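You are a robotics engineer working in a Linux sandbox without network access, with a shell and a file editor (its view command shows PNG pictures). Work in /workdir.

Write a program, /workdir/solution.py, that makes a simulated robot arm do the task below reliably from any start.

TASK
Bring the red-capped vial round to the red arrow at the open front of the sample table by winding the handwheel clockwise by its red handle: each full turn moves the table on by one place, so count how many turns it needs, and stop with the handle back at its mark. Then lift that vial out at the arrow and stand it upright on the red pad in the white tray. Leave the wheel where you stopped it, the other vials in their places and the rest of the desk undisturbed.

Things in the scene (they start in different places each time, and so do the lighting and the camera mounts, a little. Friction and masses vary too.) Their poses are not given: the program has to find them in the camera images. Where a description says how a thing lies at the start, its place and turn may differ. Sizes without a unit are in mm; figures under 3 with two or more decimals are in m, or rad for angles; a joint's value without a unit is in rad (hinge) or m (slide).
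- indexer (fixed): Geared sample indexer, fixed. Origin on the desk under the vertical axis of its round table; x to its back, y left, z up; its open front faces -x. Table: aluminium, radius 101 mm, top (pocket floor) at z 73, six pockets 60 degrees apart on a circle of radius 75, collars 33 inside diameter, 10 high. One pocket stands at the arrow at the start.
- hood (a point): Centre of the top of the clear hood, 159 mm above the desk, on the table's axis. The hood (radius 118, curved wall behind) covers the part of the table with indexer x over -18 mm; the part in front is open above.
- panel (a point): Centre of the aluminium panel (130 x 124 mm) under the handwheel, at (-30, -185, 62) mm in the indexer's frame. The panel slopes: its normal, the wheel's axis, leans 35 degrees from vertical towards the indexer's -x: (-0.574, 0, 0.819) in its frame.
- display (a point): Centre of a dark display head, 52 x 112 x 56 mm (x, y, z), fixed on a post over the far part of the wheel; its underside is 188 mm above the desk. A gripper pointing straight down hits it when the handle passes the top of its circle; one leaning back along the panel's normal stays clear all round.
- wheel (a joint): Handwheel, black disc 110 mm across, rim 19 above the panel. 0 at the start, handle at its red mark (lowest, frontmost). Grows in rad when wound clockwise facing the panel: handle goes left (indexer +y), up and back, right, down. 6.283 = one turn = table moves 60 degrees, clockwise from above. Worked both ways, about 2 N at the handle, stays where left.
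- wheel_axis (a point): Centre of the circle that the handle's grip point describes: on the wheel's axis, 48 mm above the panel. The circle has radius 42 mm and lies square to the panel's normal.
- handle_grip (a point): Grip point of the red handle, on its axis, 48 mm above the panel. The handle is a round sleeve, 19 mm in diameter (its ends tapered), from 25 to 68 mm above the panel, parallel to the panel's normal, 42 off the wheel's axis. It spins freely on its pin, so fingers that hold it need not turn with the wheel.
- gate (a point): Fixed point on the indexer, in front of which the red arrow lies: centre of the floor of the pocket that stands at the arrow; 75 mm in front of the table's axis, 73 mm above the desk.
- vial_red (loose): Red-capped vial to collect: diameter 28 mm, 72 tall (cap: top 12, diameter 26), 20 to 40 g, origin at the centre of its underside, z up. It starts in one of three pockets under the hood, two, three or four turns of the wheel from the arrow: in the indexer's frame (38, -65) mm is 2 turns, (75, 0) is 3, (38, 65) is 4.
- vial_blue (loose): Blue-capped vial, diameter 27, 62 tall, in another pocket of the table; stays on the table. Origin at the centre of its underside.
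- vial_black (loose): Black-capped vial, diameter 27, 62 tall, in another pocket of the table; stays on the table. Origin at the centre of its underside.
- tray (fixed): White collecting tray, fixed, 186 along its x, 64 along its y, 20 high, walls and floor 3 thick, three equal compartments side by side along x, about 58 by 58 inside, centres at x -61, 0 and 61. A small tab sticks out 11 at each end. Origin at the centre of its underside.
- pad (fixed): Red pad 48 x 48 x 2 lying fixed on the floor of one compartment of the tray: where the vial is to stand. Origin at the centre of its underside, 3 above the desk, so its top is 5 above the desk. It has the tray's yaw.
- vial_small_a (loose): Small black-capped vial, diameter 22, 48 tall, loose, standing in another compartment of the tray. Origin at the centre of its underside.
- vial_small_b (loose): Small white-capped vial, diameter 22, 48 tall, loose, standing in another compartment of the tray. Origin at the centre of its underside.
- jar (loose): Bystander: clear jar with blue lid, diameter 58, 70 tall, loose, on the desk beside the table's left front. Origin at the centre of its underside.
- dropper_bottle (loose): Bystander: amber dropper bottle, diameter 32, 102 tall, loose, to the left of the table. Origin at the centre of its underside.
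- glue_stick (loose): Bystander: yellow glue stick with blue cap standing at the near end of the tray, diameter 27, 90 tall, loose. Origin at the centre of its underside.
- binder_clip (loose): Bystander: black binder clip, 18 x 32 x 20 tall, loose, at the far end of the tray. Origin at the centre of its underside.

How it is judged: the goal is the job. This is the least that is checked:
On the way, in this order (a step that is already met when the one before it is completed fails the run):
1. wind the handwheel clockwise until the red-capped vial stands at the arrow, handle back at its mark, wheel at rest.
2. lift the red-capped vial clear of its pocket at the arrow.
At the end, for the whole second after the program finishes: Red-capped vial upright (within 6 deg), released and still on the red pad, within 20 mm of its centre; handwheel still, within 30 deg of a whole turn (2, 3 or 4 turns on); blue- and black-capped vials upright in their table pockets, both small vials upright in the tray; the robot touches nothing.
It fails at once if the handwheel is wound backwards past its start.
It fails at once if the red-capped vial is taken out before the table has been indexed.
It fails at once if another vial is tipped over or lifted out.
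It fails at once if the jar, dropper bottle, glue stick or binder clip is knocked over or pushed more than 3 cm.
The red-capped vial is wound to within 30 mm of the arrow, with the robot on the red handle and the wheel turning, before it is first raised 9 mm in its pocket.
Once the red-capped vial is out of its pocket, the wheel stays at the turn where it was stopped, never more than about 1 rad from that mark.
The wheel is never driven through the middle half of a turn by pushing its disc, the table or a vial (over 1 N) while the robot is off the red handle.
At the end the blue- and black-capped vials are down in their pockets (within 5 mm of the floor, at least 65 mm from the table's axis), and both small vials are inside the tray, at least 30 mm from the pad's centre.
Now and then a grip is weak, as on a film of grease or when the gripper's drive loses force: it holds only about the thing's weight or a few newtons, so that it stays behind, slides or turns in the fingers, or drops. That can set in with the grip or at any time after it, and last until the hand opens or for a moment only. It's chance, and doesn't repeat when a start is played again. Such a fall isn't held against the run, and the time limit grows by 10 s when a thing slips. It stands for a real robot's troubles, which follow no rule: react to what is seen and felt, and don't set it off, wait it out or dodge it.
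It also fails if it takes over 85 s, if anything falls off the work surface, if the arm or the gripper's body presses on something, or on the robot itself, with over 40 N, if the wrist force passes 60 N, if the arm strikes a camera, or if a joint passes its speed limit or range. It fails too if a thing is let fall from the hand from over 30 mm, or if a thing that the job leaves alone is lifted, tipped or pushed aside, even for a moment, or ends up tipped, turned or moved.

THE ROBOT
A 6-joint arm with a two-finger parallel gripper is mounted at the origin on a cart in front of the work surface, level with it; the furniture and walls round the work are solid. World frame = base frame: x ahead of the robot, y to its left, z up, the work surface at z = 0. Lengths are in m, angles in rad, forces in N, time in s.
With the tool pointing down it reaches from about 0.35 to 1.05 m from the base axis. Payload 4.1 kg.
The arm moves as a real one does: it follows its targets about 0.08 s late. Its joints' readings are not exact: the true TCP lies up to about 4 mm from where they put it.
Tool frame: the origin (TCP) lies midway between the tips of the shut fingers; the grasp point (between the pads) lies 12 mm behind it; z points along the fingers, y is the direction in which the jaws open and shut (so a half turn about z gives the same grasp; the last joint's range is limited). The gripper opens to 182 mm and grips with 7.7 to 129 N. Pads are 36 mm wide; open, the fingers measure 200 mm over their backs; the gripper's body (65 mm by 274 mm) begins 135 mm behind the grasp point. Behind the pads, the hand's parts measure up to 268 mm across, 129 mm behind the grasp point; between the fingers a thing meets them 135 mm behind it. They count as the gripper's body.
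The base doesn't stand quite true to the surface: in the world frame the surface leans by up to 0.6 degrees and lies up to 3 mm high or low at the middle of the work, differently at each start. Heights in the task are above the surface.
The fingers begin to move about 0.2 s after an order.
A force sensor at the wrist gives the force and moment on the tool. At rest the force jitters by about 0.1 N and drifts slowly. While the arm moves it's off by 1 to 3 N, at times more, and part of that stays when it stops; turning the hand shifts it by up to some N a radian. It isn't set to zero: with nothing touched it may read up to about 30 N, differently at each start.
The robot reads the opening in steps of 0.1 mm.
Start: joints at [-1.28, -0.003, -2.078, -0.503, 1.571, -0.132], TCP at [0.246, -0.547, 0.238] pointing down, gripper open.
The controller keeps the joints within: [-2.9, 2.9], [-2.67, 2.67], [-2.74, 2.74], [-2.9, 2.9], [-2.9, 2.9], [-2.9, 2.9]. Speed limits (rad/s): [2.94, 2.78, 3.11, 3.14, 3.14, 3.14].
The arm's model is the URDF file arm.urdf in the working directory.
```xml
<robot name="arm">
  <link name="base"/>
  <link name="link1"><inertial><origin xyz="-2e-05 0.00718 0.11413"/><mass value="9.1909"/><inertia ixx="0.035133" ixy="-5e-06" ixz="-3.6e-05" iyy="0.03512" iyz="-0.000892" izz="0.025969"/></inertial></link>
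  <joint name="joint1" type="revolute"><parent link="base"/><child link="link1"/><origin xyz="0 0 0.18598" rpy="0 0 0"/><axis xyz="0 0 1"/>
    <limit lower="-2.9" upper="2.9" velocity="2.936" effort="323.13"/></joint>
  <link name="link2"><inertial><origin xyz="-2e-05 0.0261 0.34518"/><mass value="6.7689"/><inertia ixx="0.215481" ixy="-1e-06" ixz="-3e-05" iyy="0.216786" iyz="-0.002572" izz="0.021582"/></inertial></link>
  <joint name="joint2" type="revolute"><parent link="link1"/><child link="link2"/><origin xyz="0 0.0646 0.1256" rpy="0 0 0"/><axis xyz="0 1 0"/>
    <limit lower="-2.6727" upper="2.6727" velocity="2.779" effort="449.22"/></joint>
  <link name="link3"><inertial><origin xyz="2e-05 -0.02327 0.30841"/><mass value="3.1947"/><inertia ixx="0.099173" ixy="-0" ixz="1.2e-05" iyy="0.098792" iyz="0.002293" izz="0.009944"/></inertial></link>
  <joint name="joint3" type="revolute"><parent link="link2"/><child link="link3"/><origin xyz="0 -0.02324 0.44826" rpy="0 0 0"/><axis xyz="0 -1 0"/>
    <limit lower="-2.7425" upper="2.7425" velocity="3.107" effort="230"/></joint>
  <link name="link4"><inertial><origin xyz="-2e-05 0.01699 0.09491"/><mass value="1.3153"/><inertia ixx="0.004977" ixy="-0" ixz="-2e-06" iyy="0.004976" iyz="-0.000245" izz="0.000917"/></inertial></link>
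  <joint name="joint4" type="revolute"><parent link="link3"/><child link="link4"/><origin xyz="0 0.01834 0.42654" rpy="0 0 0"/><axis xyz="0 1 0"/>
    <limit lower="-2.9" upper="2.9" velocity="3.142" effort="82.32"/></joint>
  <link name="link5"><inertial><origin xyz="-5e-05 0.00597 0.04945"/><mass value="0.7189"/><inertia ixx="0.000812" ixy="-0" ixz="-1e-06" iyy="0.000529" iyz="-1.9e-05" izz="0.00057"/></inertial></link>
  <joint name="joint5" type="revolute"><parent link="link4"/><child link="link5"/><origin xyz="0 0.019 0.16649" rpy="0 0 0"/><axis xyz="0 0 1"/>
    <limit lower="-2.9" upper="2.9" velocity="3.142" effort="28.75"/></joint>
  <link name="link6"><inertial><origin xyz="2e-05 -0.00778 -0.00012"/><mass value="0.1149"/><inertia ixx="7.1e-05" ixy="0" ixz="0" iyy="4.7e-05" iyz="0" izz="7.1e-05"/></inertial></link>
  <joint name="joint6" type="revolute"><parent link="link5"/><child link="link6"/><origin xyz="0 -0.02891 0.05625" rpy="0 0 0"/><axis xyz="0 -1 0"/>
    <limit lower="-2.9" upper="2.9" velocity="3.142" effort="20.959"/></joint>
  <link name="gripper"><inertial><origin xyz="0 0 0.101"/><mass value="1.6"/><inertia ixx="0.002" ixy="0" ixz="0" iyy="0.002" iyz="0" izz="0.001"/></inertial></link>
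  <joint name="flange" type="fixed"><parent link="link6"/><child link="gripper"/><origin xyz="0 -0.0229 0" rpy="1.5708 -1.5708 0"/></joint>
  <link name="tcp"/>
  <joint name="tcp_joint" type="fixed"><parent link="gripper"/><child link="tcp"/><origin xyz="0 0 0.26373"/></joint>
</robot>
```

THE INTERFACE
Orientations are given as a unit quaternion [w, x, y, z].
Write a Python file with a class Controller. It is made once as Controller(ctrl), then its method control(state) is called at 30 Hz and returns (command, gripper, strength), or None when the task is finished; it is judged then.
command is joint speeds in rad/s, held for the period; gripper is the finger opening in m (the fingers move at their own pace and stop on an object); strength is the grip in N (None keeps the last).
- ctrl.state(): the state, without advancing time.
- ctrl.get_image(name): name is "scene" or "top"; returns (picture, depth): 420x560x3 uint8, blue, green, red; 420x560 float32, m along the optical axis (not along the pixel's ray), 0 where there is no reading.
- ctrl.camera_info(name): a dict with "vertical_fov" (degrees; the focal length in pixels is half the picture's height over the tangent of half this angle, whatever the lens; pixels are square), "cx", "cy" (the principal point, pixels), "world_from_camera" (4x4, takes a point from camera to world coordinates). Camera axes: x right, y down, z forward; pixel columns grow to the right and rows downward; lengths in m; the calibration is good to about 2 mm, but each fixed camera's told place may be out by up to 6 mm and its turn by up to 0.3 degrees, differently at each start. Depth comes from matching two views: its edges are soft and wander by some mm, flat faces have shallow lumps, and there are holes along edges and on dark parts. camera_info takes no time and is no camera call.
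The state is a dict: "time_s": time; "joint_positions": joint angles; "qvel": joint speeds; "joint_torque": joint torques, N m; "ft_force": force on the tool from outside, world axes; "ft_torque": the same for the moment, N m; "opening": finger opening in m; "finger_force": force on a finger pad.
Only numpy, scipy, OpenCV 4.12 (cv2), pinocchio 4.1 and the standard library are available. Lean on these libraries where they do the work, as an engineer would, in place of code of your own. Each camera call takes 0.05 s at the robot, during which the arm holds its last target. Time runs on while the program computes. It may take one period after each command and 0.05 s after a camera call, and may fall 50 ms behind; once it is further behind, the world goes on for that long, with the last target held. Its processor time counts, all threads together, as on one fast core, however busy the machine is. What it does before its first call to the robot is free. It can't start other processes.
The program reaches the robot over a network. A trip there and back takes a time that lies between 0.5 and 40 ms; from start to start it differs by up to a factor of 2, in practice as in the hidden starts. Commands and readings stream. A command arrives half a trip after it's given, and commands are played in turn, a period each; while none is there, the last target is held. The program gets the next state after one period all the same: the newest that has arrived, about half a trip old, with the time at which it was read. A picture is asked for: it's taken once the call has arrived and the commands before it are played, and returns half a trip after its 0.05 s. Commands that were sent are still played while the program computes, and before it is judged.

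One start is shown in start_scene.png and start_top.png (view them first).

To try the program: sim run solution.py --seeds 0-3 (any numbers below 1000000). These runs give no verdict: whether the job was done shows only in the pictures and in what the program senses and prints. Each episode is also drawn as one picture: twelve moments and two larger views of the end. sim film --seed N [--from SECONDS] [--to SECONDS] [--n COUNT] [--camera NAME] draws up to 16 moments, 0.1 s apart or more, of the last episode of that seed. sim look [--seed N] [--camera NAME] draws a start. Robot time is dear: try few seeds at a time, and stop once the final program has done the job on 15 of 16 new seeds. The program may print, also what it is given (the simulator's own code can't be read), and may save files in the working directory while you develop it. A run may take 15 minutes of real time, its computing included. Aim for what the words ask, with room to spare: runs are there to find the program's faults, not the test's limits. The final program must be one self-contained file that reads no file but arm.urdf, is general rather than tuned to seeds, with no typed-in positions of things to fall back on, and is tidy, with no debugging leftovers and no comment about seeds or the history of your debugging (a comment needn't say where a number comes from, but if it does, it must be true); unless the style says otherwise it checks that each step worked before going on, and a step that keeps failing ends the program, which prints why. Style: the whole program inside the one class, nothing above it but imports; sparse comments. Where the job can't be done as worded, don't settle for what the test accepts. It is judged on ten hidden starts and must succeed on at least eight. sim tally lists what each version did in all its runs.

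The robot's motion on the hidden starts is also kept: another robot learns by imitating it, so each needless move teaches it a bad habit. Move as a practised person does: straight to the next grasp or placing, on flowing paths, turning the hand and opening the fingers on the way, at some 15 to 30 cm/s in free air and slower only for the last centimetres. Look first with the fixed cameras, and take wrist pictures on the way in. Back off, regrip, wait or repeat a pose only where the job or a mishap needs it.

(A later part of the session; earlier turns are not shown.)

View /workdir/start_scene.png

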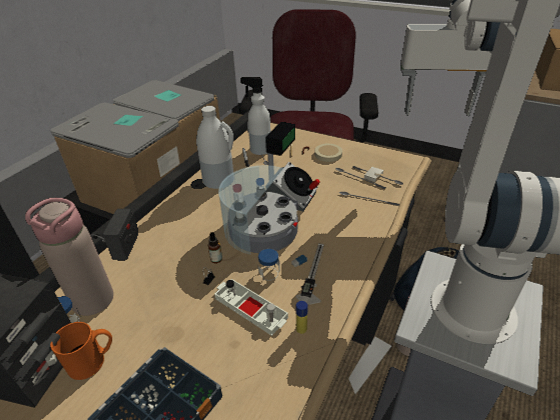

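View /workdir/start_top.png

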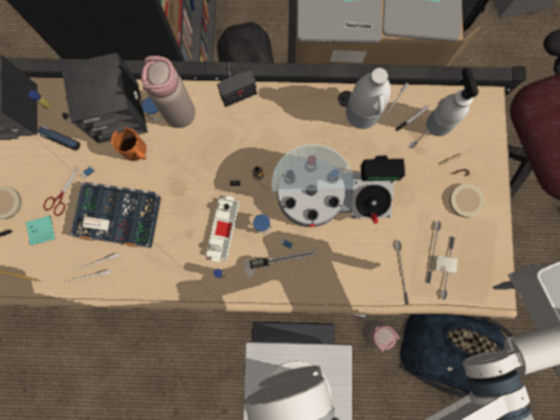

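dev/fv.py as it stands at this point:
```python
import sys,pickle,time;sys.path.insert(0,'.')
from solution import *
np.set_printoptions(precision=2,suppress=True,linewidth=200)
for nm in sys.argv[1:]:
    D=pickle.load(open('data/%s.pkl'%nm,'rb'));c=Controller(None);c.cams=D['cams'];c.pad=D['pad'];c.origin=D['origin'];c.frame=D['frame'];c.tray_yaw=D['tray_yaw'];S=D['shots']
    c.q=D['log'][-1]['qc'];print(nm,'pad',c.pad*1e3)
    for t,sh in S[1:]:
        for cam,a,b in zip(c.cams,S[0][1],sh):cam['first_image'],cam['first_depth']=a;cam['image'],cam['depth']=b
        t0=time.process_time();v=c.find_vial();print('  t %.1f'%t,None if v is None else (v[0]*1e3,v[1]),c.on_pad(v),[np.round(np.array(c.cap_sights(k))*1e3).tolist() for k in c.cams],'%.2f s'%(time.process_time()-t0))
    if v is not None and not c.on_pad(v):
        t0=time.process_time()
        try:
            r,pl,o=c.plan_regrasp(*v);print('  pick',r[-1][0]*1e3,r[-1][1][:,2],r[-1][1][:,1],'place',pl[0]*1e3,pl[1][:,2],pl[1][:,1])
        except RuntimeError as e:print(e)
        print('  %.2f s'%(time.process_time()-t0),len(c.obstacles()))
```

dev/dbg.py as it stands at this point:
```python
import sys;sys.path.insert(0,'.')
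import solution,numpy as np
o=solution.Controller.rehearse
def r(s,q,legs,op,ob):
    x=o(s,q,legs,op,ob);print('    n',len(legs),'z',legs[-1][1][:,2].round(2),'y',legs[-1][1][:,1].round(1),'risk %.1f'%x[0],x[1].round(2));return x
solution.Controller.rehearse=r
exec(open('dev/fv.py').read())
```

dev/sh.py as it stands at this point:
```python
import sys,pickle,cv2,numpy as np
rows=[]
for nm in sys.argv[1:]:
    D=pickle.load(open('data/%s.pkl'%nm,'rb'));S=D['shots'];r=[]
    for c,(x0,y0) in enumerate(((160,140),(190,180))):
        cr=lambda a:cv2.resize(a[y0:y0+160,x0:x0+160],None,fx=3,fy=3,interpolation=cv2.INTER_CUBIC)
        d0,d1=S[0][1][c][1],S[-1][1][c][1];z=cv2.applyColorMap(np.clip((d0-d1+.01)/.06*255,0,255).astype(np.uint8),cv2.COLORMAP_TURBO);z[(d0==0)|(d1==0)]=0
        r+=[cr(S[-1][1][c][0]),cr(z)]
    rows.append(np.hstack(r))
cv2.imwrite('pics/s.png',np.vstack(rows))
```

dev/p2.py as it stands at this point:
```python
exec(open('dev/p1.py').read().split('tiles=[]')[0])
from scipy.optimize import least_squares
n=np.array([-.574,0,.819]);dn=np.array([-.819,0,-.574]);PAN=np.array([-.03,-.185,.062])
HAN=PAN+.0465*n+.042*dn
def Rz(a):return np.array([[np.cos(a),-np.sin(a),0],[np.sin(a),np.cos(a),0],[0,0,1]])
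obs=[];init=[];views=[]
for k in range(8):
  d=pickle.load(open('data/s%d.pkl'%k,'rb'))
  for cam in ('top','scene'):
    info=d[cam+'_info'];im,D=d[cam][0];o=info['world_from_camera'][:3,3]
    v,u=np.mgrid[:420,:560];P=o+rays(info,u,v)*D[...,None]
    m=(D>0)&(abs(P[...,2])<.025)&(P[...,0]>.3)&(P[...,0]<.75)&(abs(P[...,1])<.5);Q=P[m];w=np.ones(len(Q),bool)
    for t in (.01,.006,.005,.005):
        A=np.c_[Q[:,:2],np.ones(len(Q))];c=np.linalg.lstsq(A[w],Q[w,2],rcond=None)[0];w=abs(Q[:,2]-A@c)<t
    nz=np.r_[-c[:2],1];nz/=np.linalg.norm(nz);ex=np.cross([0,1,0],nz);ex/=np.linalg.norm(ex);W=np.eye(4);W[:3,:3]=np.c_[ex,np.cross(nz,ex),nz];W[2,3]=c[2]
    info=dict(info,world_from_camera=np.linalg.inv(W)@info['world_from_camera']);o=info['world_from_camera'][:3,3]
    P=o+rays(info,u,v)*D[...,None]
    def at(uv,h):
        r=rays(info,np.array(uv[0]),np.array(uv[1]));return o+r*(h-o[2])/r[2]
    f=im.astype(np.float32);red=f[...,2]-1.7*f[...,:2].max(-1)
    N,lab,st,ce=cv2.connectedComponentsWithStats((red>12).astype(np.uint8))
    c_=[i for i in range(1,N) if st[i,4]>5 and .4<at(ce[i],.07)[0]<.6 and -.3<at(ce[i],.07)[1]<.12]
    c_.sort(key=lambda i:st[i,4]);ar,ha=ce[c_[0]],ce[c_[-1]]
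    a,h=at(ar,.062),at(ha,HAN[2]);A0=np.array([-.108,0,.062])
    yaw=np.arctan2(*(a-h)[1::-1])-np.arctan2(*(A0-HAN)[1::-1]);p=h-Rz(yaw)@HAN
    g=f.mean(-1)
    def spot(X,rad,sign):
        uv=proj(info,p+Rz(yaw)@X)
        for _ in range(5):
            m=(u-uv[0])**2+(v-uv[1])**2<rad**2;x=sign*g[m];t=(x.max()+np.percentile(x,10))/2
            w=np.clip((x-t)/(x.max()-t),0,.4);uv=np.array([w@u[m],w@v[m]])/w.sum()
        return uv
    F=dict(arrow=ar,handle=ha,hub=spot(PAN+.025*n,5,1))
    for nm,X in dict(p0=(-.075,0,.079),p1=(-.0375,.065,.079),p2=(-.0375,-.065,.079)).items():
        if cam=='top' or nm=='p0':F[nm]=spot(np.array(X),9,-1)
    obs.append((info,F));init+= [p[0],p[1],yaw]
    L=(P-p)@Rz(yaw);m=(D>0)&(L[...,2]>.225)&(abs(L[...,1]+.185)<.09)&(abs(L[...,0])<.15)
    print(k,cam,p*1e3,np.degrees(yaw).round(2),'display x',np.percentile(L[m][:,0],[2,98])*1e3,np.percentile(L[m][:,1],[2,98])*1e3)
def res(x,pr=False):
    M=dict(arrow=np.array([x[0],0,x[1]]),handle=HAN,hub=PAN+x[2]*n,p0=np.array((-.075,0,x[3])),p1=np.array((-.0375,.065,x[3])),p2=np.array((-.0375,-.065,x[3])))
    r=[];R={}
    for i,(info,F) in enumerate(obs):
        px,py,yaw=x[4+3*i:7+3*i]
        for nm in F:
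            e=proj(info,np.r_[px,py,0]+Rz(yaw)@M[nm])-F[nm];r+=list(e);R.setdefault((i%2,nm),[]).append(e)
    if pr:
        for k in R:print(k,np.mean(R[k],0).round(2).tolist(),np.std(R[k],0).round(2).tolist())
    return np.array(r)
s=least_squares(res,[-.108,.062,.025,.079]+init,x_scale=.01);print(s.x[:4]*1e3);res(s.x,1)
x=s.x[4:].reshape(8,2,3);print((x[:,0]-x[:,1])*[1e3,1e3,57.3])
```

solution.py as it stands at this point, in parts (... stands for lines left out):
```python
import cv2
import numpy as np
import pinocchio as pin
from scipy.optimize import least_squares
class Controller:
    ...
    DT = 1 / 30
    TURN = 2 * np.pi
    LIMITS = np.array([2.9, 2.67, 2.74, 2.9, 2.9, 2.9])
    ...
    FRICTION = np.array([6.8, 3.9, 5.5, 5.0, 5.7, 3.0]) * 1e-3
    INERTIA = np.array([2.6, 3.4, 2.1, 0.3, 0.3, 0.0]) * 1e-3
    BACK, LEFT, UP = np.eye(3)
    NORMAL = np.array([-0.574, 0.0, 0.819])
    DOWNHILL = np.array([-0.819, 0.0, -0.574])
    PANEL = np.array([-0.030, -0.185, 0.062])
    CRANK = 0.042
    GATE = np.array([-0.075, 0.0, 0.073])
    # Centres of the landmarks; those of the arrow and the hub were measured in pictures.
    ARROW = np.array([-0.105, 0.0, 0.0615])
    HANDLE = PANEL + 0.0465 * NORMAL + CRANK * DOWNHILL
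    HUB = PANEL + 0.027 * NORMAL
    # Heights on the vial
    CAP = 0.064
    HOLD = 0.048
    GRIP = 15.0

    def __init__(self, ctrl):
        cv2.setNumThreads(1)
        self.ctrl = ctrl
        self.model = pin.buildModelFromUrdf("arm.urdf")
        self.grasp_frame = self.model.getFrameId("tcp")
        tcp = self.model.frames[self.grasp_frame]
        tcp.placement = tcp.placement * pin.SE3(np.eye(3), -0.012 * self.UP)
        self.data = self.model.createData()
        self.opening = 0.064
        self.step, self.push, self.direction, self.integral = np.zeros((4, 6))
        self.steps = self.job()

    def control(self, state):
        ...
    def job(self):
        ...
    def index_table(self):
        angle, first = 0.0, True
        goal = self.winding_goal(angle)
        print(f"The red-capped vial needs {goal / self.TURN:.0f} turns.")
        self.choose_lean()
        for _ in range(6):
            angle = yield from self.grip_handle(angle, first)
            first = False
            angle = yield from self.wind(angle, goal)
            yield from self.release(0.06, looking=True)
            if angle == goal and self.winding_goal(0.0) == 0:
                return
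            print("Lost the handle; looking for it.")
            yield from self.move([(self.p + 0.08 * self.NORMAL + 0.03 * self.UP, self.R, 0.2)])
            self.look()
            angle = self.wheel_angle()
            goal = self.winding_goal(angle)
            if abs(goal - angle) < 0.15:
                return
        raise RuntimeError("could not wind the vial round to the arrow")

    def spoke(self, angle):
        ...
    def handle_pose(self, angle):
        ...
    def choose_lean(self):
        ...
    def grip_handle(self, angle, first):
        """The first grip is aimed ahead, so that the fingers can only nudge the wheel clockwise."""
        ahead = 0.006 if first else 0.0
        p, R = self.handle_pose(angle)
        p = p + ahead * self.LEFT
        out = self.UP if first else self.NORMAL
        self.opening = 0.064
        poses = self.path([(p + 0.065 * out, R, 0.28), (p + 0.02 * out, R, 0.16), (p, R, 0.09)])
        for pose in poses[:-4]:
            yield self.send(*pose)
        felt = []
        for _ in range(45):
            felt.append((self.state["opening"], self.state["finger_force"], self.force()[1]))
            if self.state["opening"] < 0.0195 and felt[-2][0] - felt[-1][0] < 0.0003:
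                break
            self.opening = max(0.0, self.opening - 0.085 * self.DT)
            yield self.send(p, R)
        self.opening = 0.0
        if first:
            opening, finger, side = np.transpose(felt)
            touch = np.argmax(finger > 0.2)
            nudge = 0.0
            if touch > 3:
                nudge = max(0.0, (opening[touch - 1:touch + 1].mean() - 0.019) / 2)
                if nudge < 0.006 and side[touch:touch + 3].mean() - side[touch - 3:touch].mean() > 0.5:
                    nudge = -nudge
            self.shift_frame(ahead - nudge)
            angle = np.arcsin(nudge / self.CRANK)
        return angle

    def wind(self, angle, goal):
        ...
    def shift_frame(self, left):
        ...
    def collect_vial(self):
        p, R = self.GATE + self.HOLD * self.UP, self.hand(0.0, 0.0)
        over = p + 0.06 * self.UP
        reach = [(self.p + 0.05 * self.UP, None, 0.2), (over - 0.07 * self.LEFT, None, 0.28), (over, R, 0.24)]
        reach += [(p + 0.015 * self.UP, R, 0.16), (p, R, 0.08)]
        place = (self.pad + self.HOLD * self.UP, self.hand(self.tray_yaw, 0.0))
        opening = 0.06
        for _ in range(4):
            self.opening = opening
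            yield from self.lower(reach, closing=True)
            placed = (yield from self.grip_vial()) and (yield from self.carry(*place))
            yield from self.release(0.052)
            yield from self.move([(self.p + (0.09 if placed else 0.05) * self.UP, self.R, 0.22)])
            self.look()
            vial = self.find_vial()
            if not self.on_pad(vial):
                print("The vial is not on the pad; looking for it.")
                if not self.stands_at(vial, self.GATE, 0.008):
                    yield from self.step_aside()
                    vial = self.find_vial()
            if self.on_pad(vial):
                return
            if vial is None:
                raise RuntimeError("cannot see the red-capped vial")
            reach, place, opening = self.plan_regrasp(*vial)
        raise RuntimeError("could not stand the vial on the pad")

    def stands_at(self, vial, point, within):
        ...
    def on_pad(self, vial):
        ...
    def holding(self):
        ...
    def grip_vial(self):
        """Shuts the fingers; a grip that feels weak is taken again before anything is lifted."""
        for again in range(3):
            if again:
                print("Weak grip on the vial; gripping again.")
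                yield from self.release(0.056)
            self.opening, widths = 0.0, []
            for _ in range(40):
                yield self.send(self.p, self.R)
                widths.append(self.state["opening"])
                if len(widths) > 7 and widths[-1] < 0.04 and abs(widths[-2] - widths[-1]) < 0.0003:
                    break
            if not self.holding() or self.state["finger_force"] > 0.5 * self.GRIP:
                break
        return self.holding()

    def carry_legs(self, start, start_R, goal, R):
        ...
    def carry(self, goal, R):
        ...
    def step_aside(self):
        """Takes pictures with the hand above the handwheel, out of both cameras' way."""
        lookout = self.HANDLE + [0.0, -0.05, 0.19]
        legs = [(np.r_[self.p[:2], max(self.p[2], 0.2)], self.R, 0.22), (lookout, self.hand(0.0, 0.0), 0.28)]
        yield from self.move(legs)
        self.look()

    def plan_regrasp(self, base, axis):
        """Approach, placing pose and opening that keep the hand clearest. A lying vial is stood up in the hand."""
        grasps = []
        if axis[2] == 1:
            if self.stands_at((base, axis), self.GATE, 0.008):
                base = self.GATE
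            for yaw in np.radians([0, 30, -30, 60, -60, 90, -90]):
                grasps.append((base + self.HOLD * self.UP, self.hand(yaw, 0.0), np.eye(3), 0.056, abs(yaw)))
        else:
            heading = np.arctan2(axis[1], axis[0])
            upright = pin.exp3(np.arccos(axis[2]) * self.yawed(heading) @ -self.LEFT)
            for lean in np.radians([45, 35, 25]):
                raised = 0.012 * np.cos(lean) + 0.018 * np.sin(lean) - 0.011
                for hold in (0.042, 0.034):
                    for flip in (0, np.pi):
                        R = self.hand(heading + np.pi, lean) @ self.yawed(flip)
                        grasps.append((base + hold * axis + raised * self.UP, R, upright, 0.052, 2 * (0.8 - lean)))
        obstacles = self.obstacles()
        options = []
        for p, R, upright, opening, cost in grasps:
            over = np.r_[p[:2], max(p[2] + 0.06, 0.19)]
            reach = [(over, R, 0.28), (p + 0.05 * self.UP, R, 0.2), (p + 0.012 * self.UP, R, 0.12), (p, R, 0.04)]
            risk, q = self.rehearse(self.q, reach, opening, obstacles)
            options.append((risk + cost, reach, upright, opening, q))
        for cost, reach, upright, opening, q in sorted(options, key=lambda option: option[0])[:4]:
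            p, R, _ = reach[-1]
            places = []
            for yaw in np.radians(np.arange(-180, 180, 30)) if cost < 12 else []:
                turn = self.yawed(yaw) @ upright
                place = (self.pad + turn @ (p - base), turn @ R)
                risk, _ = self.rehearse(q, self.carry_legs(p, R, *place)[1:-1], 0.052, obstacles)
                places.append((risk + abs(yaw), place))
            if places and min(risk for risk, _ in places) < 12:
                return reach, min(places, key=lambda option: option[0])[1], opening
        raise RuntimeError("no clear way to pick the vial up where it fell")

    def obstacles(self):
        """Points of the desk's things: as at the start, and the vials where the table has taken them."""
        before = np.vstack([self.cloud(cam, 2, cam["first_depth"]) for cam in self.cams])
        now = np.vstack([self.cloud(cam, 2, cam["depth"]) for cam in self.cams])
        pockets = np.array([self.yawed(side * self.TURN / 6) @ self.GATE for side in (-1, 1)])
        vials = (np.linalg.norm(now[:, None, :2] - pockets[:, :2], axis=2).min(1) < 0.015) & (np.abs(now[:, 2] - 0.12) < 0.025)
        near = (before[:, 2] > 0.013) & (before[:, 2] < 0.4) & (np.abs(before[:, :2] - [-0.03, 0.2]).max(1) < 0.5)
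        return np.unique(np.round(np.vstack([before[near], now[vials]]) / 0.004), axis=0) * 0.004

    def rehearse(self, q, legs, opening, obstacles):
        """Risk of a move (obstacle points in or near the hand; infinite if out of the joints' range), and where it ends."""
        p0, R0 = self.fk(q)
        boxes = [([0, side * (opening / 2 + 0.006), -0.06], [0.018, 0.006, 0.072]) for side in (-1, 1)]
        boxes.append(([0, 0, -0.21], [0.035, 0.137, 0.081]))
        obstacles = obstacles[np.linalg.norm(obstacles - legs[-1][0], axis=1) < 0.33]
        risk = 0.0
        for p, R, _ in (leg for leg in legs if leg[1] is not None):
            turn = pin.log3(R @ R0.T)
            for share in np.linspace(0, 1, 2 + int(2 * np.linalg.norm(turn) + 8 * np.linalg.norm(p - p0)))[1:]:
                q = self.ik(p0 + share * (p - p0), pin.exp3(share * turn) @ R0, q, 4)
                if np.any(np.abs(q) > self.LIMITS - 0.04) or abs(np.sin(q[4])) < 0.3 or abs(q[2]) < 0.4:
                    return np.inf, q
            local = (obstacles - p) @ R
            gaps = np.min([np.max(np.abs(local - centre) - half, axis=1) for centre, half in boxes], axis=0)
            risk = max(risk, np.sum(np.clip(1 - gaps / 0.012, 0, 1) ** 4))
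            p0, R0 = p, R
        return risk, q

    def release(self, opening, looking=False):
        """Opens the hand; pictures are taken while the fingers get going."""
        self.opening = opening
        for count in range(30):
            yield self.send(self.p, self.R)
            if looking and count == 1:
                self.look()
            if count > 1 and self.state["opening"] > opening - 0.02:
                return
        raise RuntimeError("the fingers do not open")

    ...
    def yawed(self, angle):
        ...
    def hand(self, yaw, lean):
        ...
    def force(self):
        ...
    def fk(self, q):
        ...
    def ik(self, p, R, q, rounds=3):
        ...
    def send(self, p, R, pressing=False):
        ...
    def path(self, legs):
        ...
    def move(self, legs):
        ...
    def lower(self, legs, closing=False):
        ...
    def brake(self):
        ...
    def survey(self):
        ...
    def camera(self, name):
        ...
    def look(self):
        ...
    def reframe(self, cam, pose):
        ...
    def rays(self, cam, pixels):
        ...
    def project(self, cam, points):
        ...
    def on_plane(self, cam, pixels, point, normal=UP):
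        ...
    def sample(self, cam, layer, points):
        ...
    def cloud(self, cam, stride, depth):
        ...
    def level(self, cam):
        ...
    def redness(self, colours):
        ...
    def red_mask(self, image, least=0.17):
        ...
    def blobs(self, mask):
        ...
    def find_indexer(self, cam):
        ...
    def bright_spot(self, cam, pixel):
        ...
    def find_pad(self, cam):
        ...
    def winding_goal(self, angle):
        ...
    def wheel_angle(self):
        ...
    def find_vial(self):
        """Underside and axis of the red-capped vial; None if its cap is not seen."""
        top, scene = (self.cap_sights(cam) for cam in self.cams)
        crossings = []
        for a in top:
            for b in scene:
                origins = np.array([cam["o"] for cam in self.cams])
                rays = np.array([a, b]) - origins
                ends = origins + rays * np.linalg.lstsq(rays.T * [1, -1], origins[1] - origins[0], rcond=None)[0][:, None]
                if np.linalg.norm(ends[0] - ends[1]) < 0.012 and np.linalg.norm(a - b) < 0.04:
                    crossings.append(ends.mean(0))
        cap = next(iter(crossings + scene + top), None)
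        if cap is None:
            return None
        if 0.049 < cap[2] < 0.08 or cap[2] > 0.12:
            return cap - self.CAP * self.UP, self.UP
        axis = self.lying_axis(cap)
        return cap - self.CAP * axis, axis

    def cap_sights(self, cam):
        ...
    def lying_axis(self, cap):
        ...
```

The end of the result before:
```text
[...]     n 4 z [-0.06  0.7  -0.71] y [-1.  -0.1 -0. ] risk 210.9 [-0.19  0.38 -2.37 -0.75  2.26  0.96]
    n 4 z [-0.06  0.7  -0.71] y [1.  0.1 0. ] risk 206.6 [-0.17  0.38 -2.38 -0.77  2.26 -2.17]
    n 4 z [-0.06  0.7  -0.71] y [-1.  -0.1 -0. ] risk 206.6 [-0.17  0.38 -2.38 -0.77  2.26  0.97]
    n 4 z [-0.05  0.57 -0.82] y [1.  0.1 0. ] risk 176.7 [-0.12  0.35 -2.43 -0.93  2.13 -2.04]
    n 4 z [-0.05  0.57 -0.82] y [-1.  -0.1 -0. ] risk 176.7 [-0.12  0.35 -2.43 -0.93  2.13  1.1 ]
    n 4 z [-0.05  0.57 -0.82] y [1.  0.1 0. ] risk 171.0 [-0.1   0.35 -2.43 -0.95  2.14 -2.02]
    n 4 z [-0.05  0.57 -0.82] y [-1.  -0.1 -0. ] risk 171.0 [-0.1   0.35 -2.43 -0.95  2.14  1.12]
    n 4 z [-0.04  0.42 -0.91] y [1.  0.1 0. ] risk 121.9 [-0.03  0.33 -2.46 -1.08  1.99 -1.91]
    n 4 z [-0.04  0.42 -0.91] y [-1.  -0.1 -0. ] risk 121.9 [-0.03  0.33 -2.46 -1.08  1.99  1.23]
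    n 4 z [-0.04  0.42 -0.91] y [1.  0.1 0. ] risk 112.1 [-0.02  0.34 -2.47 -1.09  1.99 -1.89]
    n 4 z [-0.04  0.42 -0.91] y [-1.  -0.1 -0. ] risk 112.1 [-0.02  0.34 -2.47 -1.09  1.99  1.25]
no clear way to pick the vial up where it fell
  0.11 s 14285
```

```bash
cd /workdir; python3 - <<'E'
s=open('solution.py').read()
a=s.index('    def plan_regrasp(self');b=s.index('    def obstacles(self')
s=s[:a]+'''    def plan_regrasp(self, base, axis):
        """Approach and placing pose. A lying vial is stood up in the hand, or first moved to where there is room for that."""
        obstacles = self.obstacles()
        yaws = np.radians(np.arange(-180, 180, 30))
        if axis[2] == 1:
            base = self.GATE if self.stands_at((base, axis), self.GATE, 0.008) else base
            grasps = [(base + self.HOLD * self.UP, self.hand(yaw, 0.0), abs(yaw)) for yaw in yaws[3:10]]
            plan = self.safest(grasps, base, [(self.pad, self.yawed(yaw), abs(yaw)) for yaw in yaws], obstacles)
        else:
            heading = self.yawed(np.arctan2(axis[1], axis[0]))
            upright = pin.exp3(-np.arccos(axis[2]) * heading @ self.LEFT)
            places = [(self.pad, self.yawed(yaw) @ upright, abs(yaw)) for yaw in yaws]
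            plan = self.safest(self.side_grasps(base, axis, (45, 35, 25)), base, places, obstacles)
            if plan is None:
                level = pin.exp3(np.arcsin(axis[2]) * self.LEFT) @ heading.T
                spot, places = self.free_spot(), []
                for yaw in yaws:
                    new_axis = self.yawed(yaw) @ self.BACK
                    new_base = spot + 0.014 * self.UP - 0.036 * new_axis
                    risk = min(self.rehearse(self.q, self.reach_legs(p, R), obstacles)[0]
                               for p, R, _ in self.side_grasps(new_base, new_axis, (45,))[:2])
                    places.append((new_base, self.yawed(yaw) @ level, risk + abs(np.cos(yaw))))
                plan = self.safest(self.side_grasps(base, axis, (0, -20, 15)), base, places, obstacles)
        if plan is None:
            raise RuntimeError("no clear way to pick the vial up where it fell")
        return plan

    def side_grasps(self, base, axis, leans):
        """Grasps of a lying vial, the hand leaning towards its cap, the fingertips just above its lowest line."""
        heading, grasps = np.arctan2(axis[1], axis[0]), []
        for lean in np.radians(leans):
            raised = 0.012 * np.cos(lean) + 0.018 * abs(np.sin(lean)) - 0.010
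            for hold in (0.042, 0.034):
                for flip in (0, np.pi):
                    R = self.hand(heading + np.pi, lean) @ self.yawed(flip)
                    grasps.append((base + hold * axis + raised * self.UP, R, 2 * abs(lean - np.radians(leans[0]))))
        return grasps

    def reach_legs(self, p, R):
        return [(np.r_[p[:2], max(p[2] + 0.06, 0.19)], R, 0.28), (p + 0.05 * self.UP, R, 0.2),
                (p + 0.012 * self.UP, R, 0.12), (p, R, 0.04)]

    def safest(self, grasps, base, places, obstacles):
        """Of grasps (position, rotation, cost) and places (underside, turn of the vial, cost), the best safe pair."""
        picks = []
        for p, R, cost in grasps:
            risk, q = self.rehearse(self.q, self.reach_legs(p, R), obstacles)
            picks.append((risk + cost, p, R, q))
        for risk, p, R, q in sorted(picks, key=lambda pick: pick[0])[:4]:
            if risk > 12:
                break
            poses = [(point + turn @ (p - base), turn @ R) for point, turn, _ in places]
            risks = [cost + self.rehearse(q, self.carry_legs(p, R, *pose)[1:-1], obstacles)[0]
                     for pose, (_, _, cost) in zip(poses, places)]
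            if min(risks) < 12:
                return self.reach_legs(p, R), poses[np.argmin(risks)]
        return None

    def free_spot(self):
        """The point of bare desk, near the way from the arrow to the pad, that is furthest from anything."""
        cam = self.cams[0]
        pixels = np.stack(np.meshgrid(np.arange(560), np.arange(420)), -1)
        points = cam["o"] + self.rays(cam, pixels) * cv2.medianBlur(cam["first_depth"], 5)[..., None]
        room = cv2.distanceTransform((np.abs(points[..., 2]) < 0.008).astype(np.uint8), cv2.DIST_L2, 3)
        room[np.linalg.norm(points - (self.ARROW + self.pad) / 2, axis=2) > 0.2] = 0
        return points.reshape(-1, 3)[np.argmax(room)] * [1, 1, 0]

'''+s[b:]
a=s.index('    def rehearse(self');b=s.index('    def release(self')
s=s[:a]+'''    def rehearse(self, q, legs, obstacles):
        """Risk of a move (obstacle points in or near the hand and wrist; infinite if out of range), and its end."""
        p0, R0 = self.fk(q)
        boxes = [([0, side * (self.NARROW / 2 + 0.006), -0.06], [0.018, 0.006, 0.072]) for side in (-1, 1)]
        boxes.append(([0, 0, -0.21], [0.035, 0.137, 0.081]))
        obstacles = obstacles[np.linalg.norm(obstacles - legs[-1][0], axis=1) < 0.45]
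        risk = 0.0
        for p, R, _ in (leg for leg in legs if leg[1] is not None):
            turn = pin.log3(R @ R0.T)
            for share in np.linspace(0, 1, 2 + int(2 * np.linalg.norm(turn) + 8 * np.linalg.norm(p - p0)))[1:]:
                q = self.ik(p0 + share * (p - p0), pin.exp3(share * turn) @ R0, q, 4)
                wrist = self.frame.T @ (self.data.oMi[4].translation - self.origin)
                if np.any(np.abs(q) > self.LIMITS - 0.06) or np.abs(np.sin(q[[2, 4]])).min() < 0.3 or wrist[2] < 0.15:
                    return np.inf, q
            local = (obstacles - p) @ R
            gaps = [np.max(np.abs(local - centre) - half, axis=1) for centre, half in boxes]
            gaps = np.min(gaps + [np.linalg.norm(obstacles - wrist, axis=1) - 0.1], axis=0)
            risk = max(risk, np.sum((1 - np.clip(gaps[gaps < 0.012] / 0.012, 0, 1)) ** 4))
            p0, R0 = p, R
        return risk, q

'''+s[b:]
s=s.replace('''        opening = 0.06
        for _ in range(4):
            self.opening = opening
            yield from self.lower''','''        for _ in range(5):
            yield from self.lower''')
s=s.replace("reach, place, opening = self.plan_regrasp","reach, place = self.plan_regrasp")
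s=s.replace("self.release(0.052)","self.release(self.NARROW)").replace("self.release(0.056)","self.release(self.NARROW)").replace("self.release(0.06, looking","self.release(self.WIDE, looking")
s=s.replace("        self.opening = 0.064\n","        self.opening = self.WIDE\n")
s=s.replace("    GRIP = 15.0\n","    # Finger openings and grip\n    WIDE, NARROW = 0.064, 0.052\n    GRIP = 15.0\n")
s=s.replace('''        axis = self.lying_axis(cap)
''','''        axis = self.lying_axis(cap)
        if axis[2] == 0 and cap[2] < 0.022:
            cap[2] = 0.014
''')
s=s.replace("if self.state[\"opening\"] > opening - 0.02","if self.state[\"opening\"] > opening - 0.02")
open('solution.py','w').write(s)
s=open('dev/fv.py').read()
s=s.replace("r,pl,o=","r,pl=");open('dev/fv.py','w').write(s)
E
python3 dev/fv.py r_3357_420 r_3344_420 r_3357_403| grep -v '  t '
echo "{3357:14,3242:44,3107:21,3074:8}" > dev/drops.txt
cat solution.py dev/wrap_tail.py dev/drop_tail.py > dev/w.py; sim run dev/w.py --seeds 0-3 | tee /tmp/o
```

```text
r_3357_420 pad [-23.06 295.5    5.  ]
  pick [-124.8   127.8    21.43] [ 0.03 -0.34 -0.94] [1.   0.09 0.  ] place [-146.76  162.17   21.43] [-0.17  0.3  -0.94] [-0.87 -0.5   0.  ]
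  0.63 s 14285
r_3344_420 pad [-73.71 279.4    5.  ]
  pick [-102.88  208.83   35.95] [ 0.24 -0.66 -0.71] [-0.94 -0.34  0.  ] place [-69.94 269.02  48.95] [-0.2   0.54 -0.82] [-0.94 -0.34  0.  ]
  0.31 s 15679
r_3357_403 pad [-23.06 295.5    5.  ]
  pick [-84.98  31.27 122.57] [ 0.  0. -1.] [ 0. -1.  0.] place [-23.06 295.5   53.  ] [ 0.  0. -1.] [ 0. -1.  0.]
  0.31 s 14270
seed 0: ran (26.81 s, 0.07 s of it while the program computed)
  peaks (forces smoothed over 0.04 s; joint_speed as a share of its limit): {'wrist_N': 21.98, 'joint_speed': 0.46}
  printed:
    The red-capped vial needs 3 turns.
      shift -0.3 at 3.1
      shift -1.0 at 9.2
    The vial slipped from the fingers.
    The vial is not on the pad; looking for it.
      vial [-193.  265.   -1.] [0. 0. 1.]
      pick z [ 0.  0. -1.] place z [ 0.  0. -1.]
    Done: the red-capped vial stands on the pad.
      log r_3242_744 origin [ 625. -113.    0.] lean [24. 24.] pad [-301.  415.    5.]
seed 1: ran (16.07 s, 0.21 s of it while the program computed)
  peaks (forces smoothed over 0.04 s; joint_speed as a share of its limit): {'wrist_N': 22.95, 'joint_speed': 0.44}
  printed:
    The red-capped vial needs 2 turns.
      shift -7.3 at 3.7
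      shift -0.3 at 7.9
    The vial slipped from the fingers.
    The vial is not on the pad; looking for it.
      vial [-256.  205.   14.] [-0.09 -1.    0.  ]
    Stopped: no clear way to pick the vial up where it fell
      log r_3357_421 origin [622.  85.  -2.] lean [24. 24.] pad [-23. 295.   5.]
seed 2: ran (23.62 s, 0.09 s of it while the program computed)
  peaks (forces smoothed over 0.04 s; joint_speed as a share of its limit): {'wrist_N': 22.25, 'joint_speed': 0.51}
  printed:
    The red-capped vial needs 3 turns.
      shift -7.3 at 3.2
      shift -0.8 at 9.2
    The vial slipped from the fingers.
    The vial is not on the pad; looking for it.
      vial [-79.  -2.  76.] [0. 0. 1.]
      pick z [ 0.  0. -1.] place z [ 0.  0. -1.]
    Done: the red-capped vial stands on the pad.
      log r_3074_648 origin [614. -61.  -0.] lean [24. 24.] pad [-47. 388.   5.]
seed 3: ran (20.09 s, 0.27 s of it while the program computed)
  peaks (forces smoothed over 0.04 s; joint_speed as a share of its limit): {'wrist_N': 17.21, 'joint_speed': 0.43}
  printed:
    The red-capped vial needs 4 turns.
      shift -1.7 at 3.5
      shift -1.1 at 11.4
    The vial slipped from the fingers.
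    The vial is not on the pad; looking for it.
      vial [-95.  90.  14.] [0.91 0.42 0.  ]
    Stopped: no clear way to pick the vial up where it fell
      log r_3107_540 origin [615.  49.   2.] lean [24. 15.] pad [-184.  257.    5.]
seed 0 drawn, picture: /workdir/pics/film_45_0.png
seed 1 drawn, picture: /workdir/pics/film_45_1.png
seed 2 drawn, picture: /workdir/pics/film_45_2.png
seed 3 drawn, picture: /workdir/pics/film_45_3.png
4 run
```

```bash
cd /workdir; python3 dev/dbg.py r_3357_421 | cut -c1-130| awk 'NR<18 || NR>41'; python3 dev/dbg.py r_3107_540 | cut -c1-130| awk 'NR<18 || NR>41'; python3 dev/sh.py r_3357_421 r_3107_540
```

View /workdir/pics/s.png

```text
r_3357_421 pad [-23.06 295.5    5.  ]
  t 7.9 (array([-73.68,   2.72,  75.15]), array([0., 0., 1.])) False [[[-74.0, 2.0, 133.0]], [[-72.0, 2.0, 138.0]]] 0.04 s
  t 12.6 (array([-199.04,  199.28,    8.48]), array([-0.09, -0.98,  0.17])) False [[], [[-205.0, 136.0, 20.0]]] 0.08 s
  t 14.3 (array([-256.5 ,  204.94,   14.  ]), array([-0.09, -1.  ,  0.  ])) False [[[-262.0, 142.0, 7.0]], [[-262.0, 141.0, 16.0]]
  t 14.3 (array([-246.96,  204.99,   14.  ]), array([-0.09, -1.  ,  0.  ])) False [[[-253.0, 142.0, 8.0]], [[-252.0, 143.0, 21.0]]
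r_3107_540 pad [-184.37  256.53    5.  ]
  t 11.5 (array([-74.63,  -1.  ,  74.62]), array([0., 0., 1.])) False [[[-73.0, -1.0, 127.0]], [[-73.0, -2.0, 137.0]]] 0.04 s
  t 16.3 None False [[], []] 0.05 s
  t 18.3 (array([-94.56,  90.32,  14.  ]), array([0.91, 0.42, 0.  ])) False [[[-37.0, 117.0, 12.0]], []] 0.08 s
  t 18.3 (array([-93.95,  90.68,  14.  ]), array([0.91, 0.42, 0.  ])) False [[[-36.0, 118.0, 9.0]], []] 0.08 s
Traceback (most recent call last):
  File "/workdir/dev/dbg.py", line 7, in <module>
    exec(open('dev/fv.py').read())
    ~~~~^^^^^^^^^^^^^^^^^^^^^^^^^^
  File "<string>", line 13, in <module>
  File "/workdir/solution.py", line 256, in plan_regrasp
    plan = self.safest(self.side_grasps(base, axis, (45, 35, 25)), base, places, obstacles)
  File "/workdir/solution.py", line 290, in safest
    risk, q = self.rehearse(self.q, self.reach_legs(p, R), obstacles)
              ~~~~~~~~~~~~~^^^^^^^^^^^^^^^^^^^^^^^^^^^^^^^^^^^^^^^^^^
TypeError: r() missing 1 required positional argument: 'ob'
Traceback (most recent call last):
  File "/workdir/dev/dbg.py", line 7, in <module>
    exec(open('dev/fv.py').read())
    ~~~~^^^^^^^^^^^^^^^^^^^^^^^^^^
  File "<string>", line 13, in <module>
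  File "/workdir/solution.py", line 256, in plan_regrasp
    plan = self.safest(self.side_grasps(base, axis, (45, 35, 25)), base, places, obstacles)
  File "/workdir/solution.py", line 290, in safest
    risk, q = self.rehearse(self.q, self.reach_legs(p, R), obstacles)
              ~~~~~~~~~~~~~^^^^^^^^^^^^^^^^^^^^^^^^^^^^^^^^^^^^^^^^^^
TypeError: r() missing 1 required positional argument: 'ob'
```

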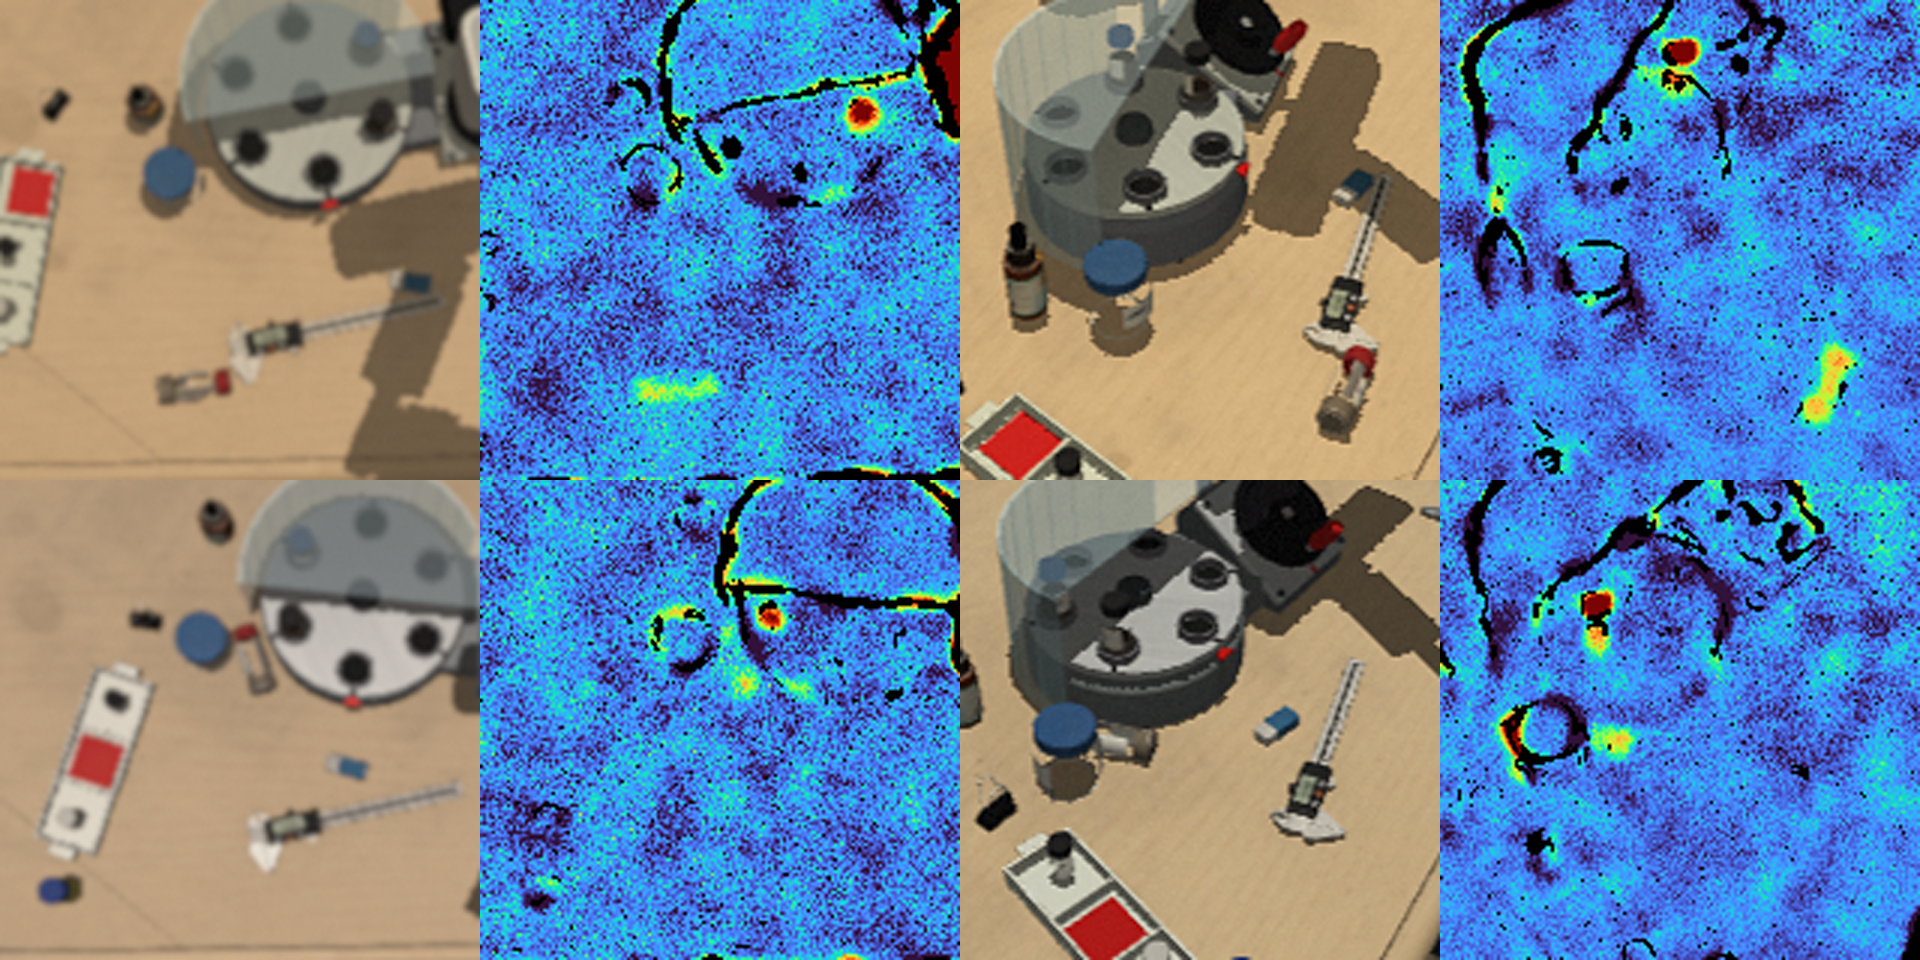

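```bash
cd /workdir; sed -i 's/legs,op,ob/legs,ob/g' dev/dbg.py; python3 dev/dbg.py r_3357_421 | cut -c1-130| awk 'NR<18 || NR>41'
```

```text
r_3357_421 pad [-23.06 295.5    5.  ]
  t 7.9 (array([-73.68,   2.72,  75.15]), array([0., 0., 1.])) False [[[-74.0, 2.0, 133.0]], [[-72.0, 2.0, 138.0]]] 0.03 s
  t 12.6 (array([-199.04,  199.28,    8.48]), array([-0.09, -0.98,  0.17])) False [[], [[-205.0, 136.0, 20.0]]] 0.06 s
  t 14.3 (array([-256.5 ,  204.94,   14.  ]), array([-0.09, -1.  ,  0.  ])) False [[[-262.0, 142.0, 7.0]], [[-262.0, 141.0, 16.0]]
  t 14.3 (array([-246.96,  204.99,   14.  ]), array([-0.09, -1.  ,  0.  ])) False [[[-253.0, 142.0, 8.0]], [[-252.0, 143.0, 21.0]]
    n 4 z [ 0.06  0.7  -0.71] y [ 1.  -0.1  0. ] risk inf [-0.26 -0.03 -2.77 -0.82  2.3  -2.06]
    n 4 z [ 0.06  0.7  -0.71] y [-1.   0.1 -0. ] risk inf [-0.26 -0.03 -2.77 -0.82  2.3   1.08]
    n 4 z [ 0.06  0.7  -0.71] y [ 1.  -0.1  0. ] risk inf [-0.24 -0.01 -2.78 -0.87  2.3  -2.04]
    n 4 z [ 0.06  0.7  -0.71] y [-1.   0.1 -0. ] risk inf [-0.24 -0.01 -2.78 -0.87  2.3   1.11]
    n 4 z [ 0.05  0.57 -0.82] y [ 1.  -0.1  0. ] risk inf [-0.15 -0.05 -2.8  -1.    2.16 -1.88]
    n 4 z [ 0.05  0.57 -0.82] y [-1.   0.1 -0. ] risk inf [-0.15 -0.05 -2.8  -1.    2.16  1.26]
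    n 4 z [ 0.05  0.57 -0.82] y [ 1.  -0.1  0. ] risk inf [-0.13 -0.03 -2.81 -1.04  2.17 -1.85]
    n 4 z [ 0.05  0.57 -0.82] y [-1.   0.1 -0. ] risk inf [-0.13 -0.03 -2.81 -1.04  2.17  1.29]
    n 4 z [ 0.04  0.42 -0.91] y [ 1.  -0.1  0. ] risk inf [-0.03 -0.05 -2.81 -1.12  2.01 -1.71]
    n 4 z [ 0.04  0.42 -0.91] y [-1.   0.1 -0. ] risk inf [-0.03 -0.05 -2.81 -1.12  2.01  1.43]
    n 4 z [ 0.04  0.42 -0.91] y [ 1.  -0.1  0. ] risk inf [-0.   -0.03 -2.81 -1.15  2.01 -1.69]
    n 4 z [ 0.04  0.42 -0.91] y [-1.   0.1 -0. ] risk inf [-0.   -0.03 -2.81 -1.15  2.01  1.45]
    n 4 z [ 0.  0. -1.] y [ 1.  -0.1  0. ] risk inf [ 0.32 -0.02 -2.73 -1.13  1.58 -1.36]
    n 4 z [ 0.  0. -1.] y [-1.   0.1  0. ] risk inf [ 0.32 -0.02 -2.73 -1.13  1.58  1.78]
    n 4 z [ 0.  0. -1.] y [ 1.  -0.1  0. ] risk inf [ 0.34 -0.01 -2.72 -1.13  1.58 -1.34]
    n 4 z [ 0.  0. -1.] y [-1.   0.1  0. ] risk inf [ 0.34 -0.01 -2.72 -1.13  1.58  1.8 ]
    n 4 z [-0.03 -0.34 -0.94] y [ 1.  -0.1  0. ] risk 7.0 [ 0.55  0.21 -2.62 -1.09  1.27 -1.1 ]
    n 4 z [-0.03 -0.34 -0.94] y [-1.   0.1  0. ] risk 7.0 [ 0.55  0.21 -2.62 -1.09  1.27  2.04]
    n 4 z [-0.03 -0.34 -0.94] y [ 1.  -0.1  0. ] risk 0.5 [ 0.57  0.21 -2.61 -1.08  1.27 -1.08]
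    n 4 z [-0.03 -0.34 -0.94] y [-1.   0.1  0. ] risk 0.5 [ 0.57  0.21 -2.61 -1.08  1.27  2.06]
    n 4 z [ 0.02  0.26 -0.97] y [ 1.  -0.1  0. ] risk inf [ 0.11 -0.04 -2.79 -1.17  1.84 -1.56]
    n 4 z [ 0.02  0.26 -0.97] y [-1.   0.1 -0. ] risk inf [ 0.11 -0.04 -2.79 -1.17  1.84  1.58]
    n 4 z [ 0.02  0.26 -0.97] y [ 1.  -0.1  0. ] risk inf [ 0.13 -0.03 -2.79 -1.18  1.84 -1.54]
    n 4 z [ 0.02  0.26 -0.97] y [-1.   0.1 -0. ] risk inf [ 0.13 -0.03 -2.79 -1.18  1.84  1.6 ]
    n 4 z [-0.34 -0.   -0.94] y [-0.  1.  0.] risk inf [ 0.34  0.02 -2.12 -0.22  1.5   2.93]
    n 4 z [-0.3  -0.17 -0.94] y [-0.5  0.9  0. ] risk 10.6 [ 0.35  0.33 -2.21 -0.63  1.46  2.8 ]
    n 4 z [-0.17 -0.3  -0.94] y [-0.9  0.5  0. ] risk 0.1 [ 0.43  0.32 -2.29 -0.79  1.33  2.36]
    n 4 z [-0.   -0.34 -0.94] y [-1. -0.  0.] risk 0.0 [ 0.48  0.34 -2.42 -1.08  1.24  1.88]
    n 4 z [ 0.17 -0.3  -0.94] y [-0.9 -0.5  0. ] risk 0.0 [ 0.48  0.43 -2.55 -1.49  1.24  1.33]
    n 4 z [ 0.3  -0.17 -0.94] y [-0.5 -0.9  0. ] risk 10.7 [ 0.42  0.59 -2.65 -1.92  1.34  0.73]
    n 4 z [ 0.34 -0.   -0.94] y [-0. -1.  0.] risk inf [ 0.4  -0.09 -2.7  -1.33  1.4   0.51]
    n 4 z [ 0.3   0.17 -0.94] y [ 0.5 -0.9  0. ] risk inf [ 0.47 -0.19 -2.7  -1.17  1.32  0.82]
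    n 4 z [ 0.17  0.3  -0.94] y [ 0.9 -0.5  0. ] risk inf [ 0.47 -0.21 -2.73 -1.19  1.34  0.75]
    n 4 z [ 0.    0.34 -0.94] y [ 1. -0.  0.] risk inf [ 0.31 -0.06 -2.19 -0.2   1.56  3.09]
    n 4 z [-0.17  0.3  -0.94] y [0.9 0.5 0. ] risk inf [ 0.32 -0.04 -2.17 -0.2   1.55  3.06]
    n 4 z [-0.3   0.17 -0.94] y [0.5 0.9 0. ] risk inf [ 0.33 -0.02 -2.15 -0.21  1.53  3.01]
    n 4 z [-0.34 -0.   -0.94] y [ 0. -1.  0.] risk 0.0 [ 0.26  0.32 -2.2  -0.59  1.6   0.07]
    n 4 z [-0.3  -0.17 -0.94] y [ 0.5 -0.9  0. ] risk 10.6 [ 0.35  0.33 -2.21 -0.63  1.46 -0.34]
    n 4 z [-0.17 -0.3  -0.94] y [ 0.9 -0.5  0. ] risk 0.1 [ 0.43  0.32 -2.29 -0.79  1.33 -0.78]
    n 4 z [-0.   -0.34 -0.94] y [ 1. -0.  0.] risk 0.0 [ 0.48  0.34 -2.42 -1.08  1.24 -1.26]
    n 4 z [ 0.17 -0.3  -0.94] y [0.9 0.5 0. ] risk 0.0 [ 0.48  0.43 -2.55 -1.49  1.24 -1.81]
    n 4 z [ 0.3  -0.17 -0.94] y [0.5 0.9 0. ] risk 10.7 [ 0.42  0.59 -2.65 -1.92  1.34 -2.41]
    n 4 z [ 0.34 -0.   -0.94] y [0. 1. 0.] risk inf [ 0.4  -0.09 -2.7  -1.33  1.4  -2.63]
    n 4 z [ 0.3   0.17 -0.94] y [-0.5  0.9  0. ] risk inf [ 0.47 -0.19 -2.7  -1.17  1.32 -2.32]
    n 4 z [ 0.17  0.3  -0.94] y [-0.9  0.5  0. ] risk inf [ 0.47 -0.21 -2.73 -1.19  1.34 -2.39]
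    n 4 z [ 0.    0.34 -0.94] y [-1.  0.  0.] risk 13.7 [ 0.06  0.33 -2.55 -1.25  1.92  1.43]
    n 4 z [-0.17  0.3  -0.94] y [-0.9 -0.5  0. ] risk 0.0 [ 0.1   0.29 -2.39 -0.89  1.86  0.93]
    n 4 z [-0.3   0.17 -0.94] y [-0.5 -0.9  0. ] risk 0.0 [ 0.17  0.3  -2.27 -0.68  1.74  0.48]
  pick [-249.92  171.11   21.43] [-0.03 -0.34 -0.94] [ 1.   -0.09  0.  ] place [-142.76  155.24   21.43] [-0.17  0.3  -0.94] [-0.8
  0.45 s 14285
```

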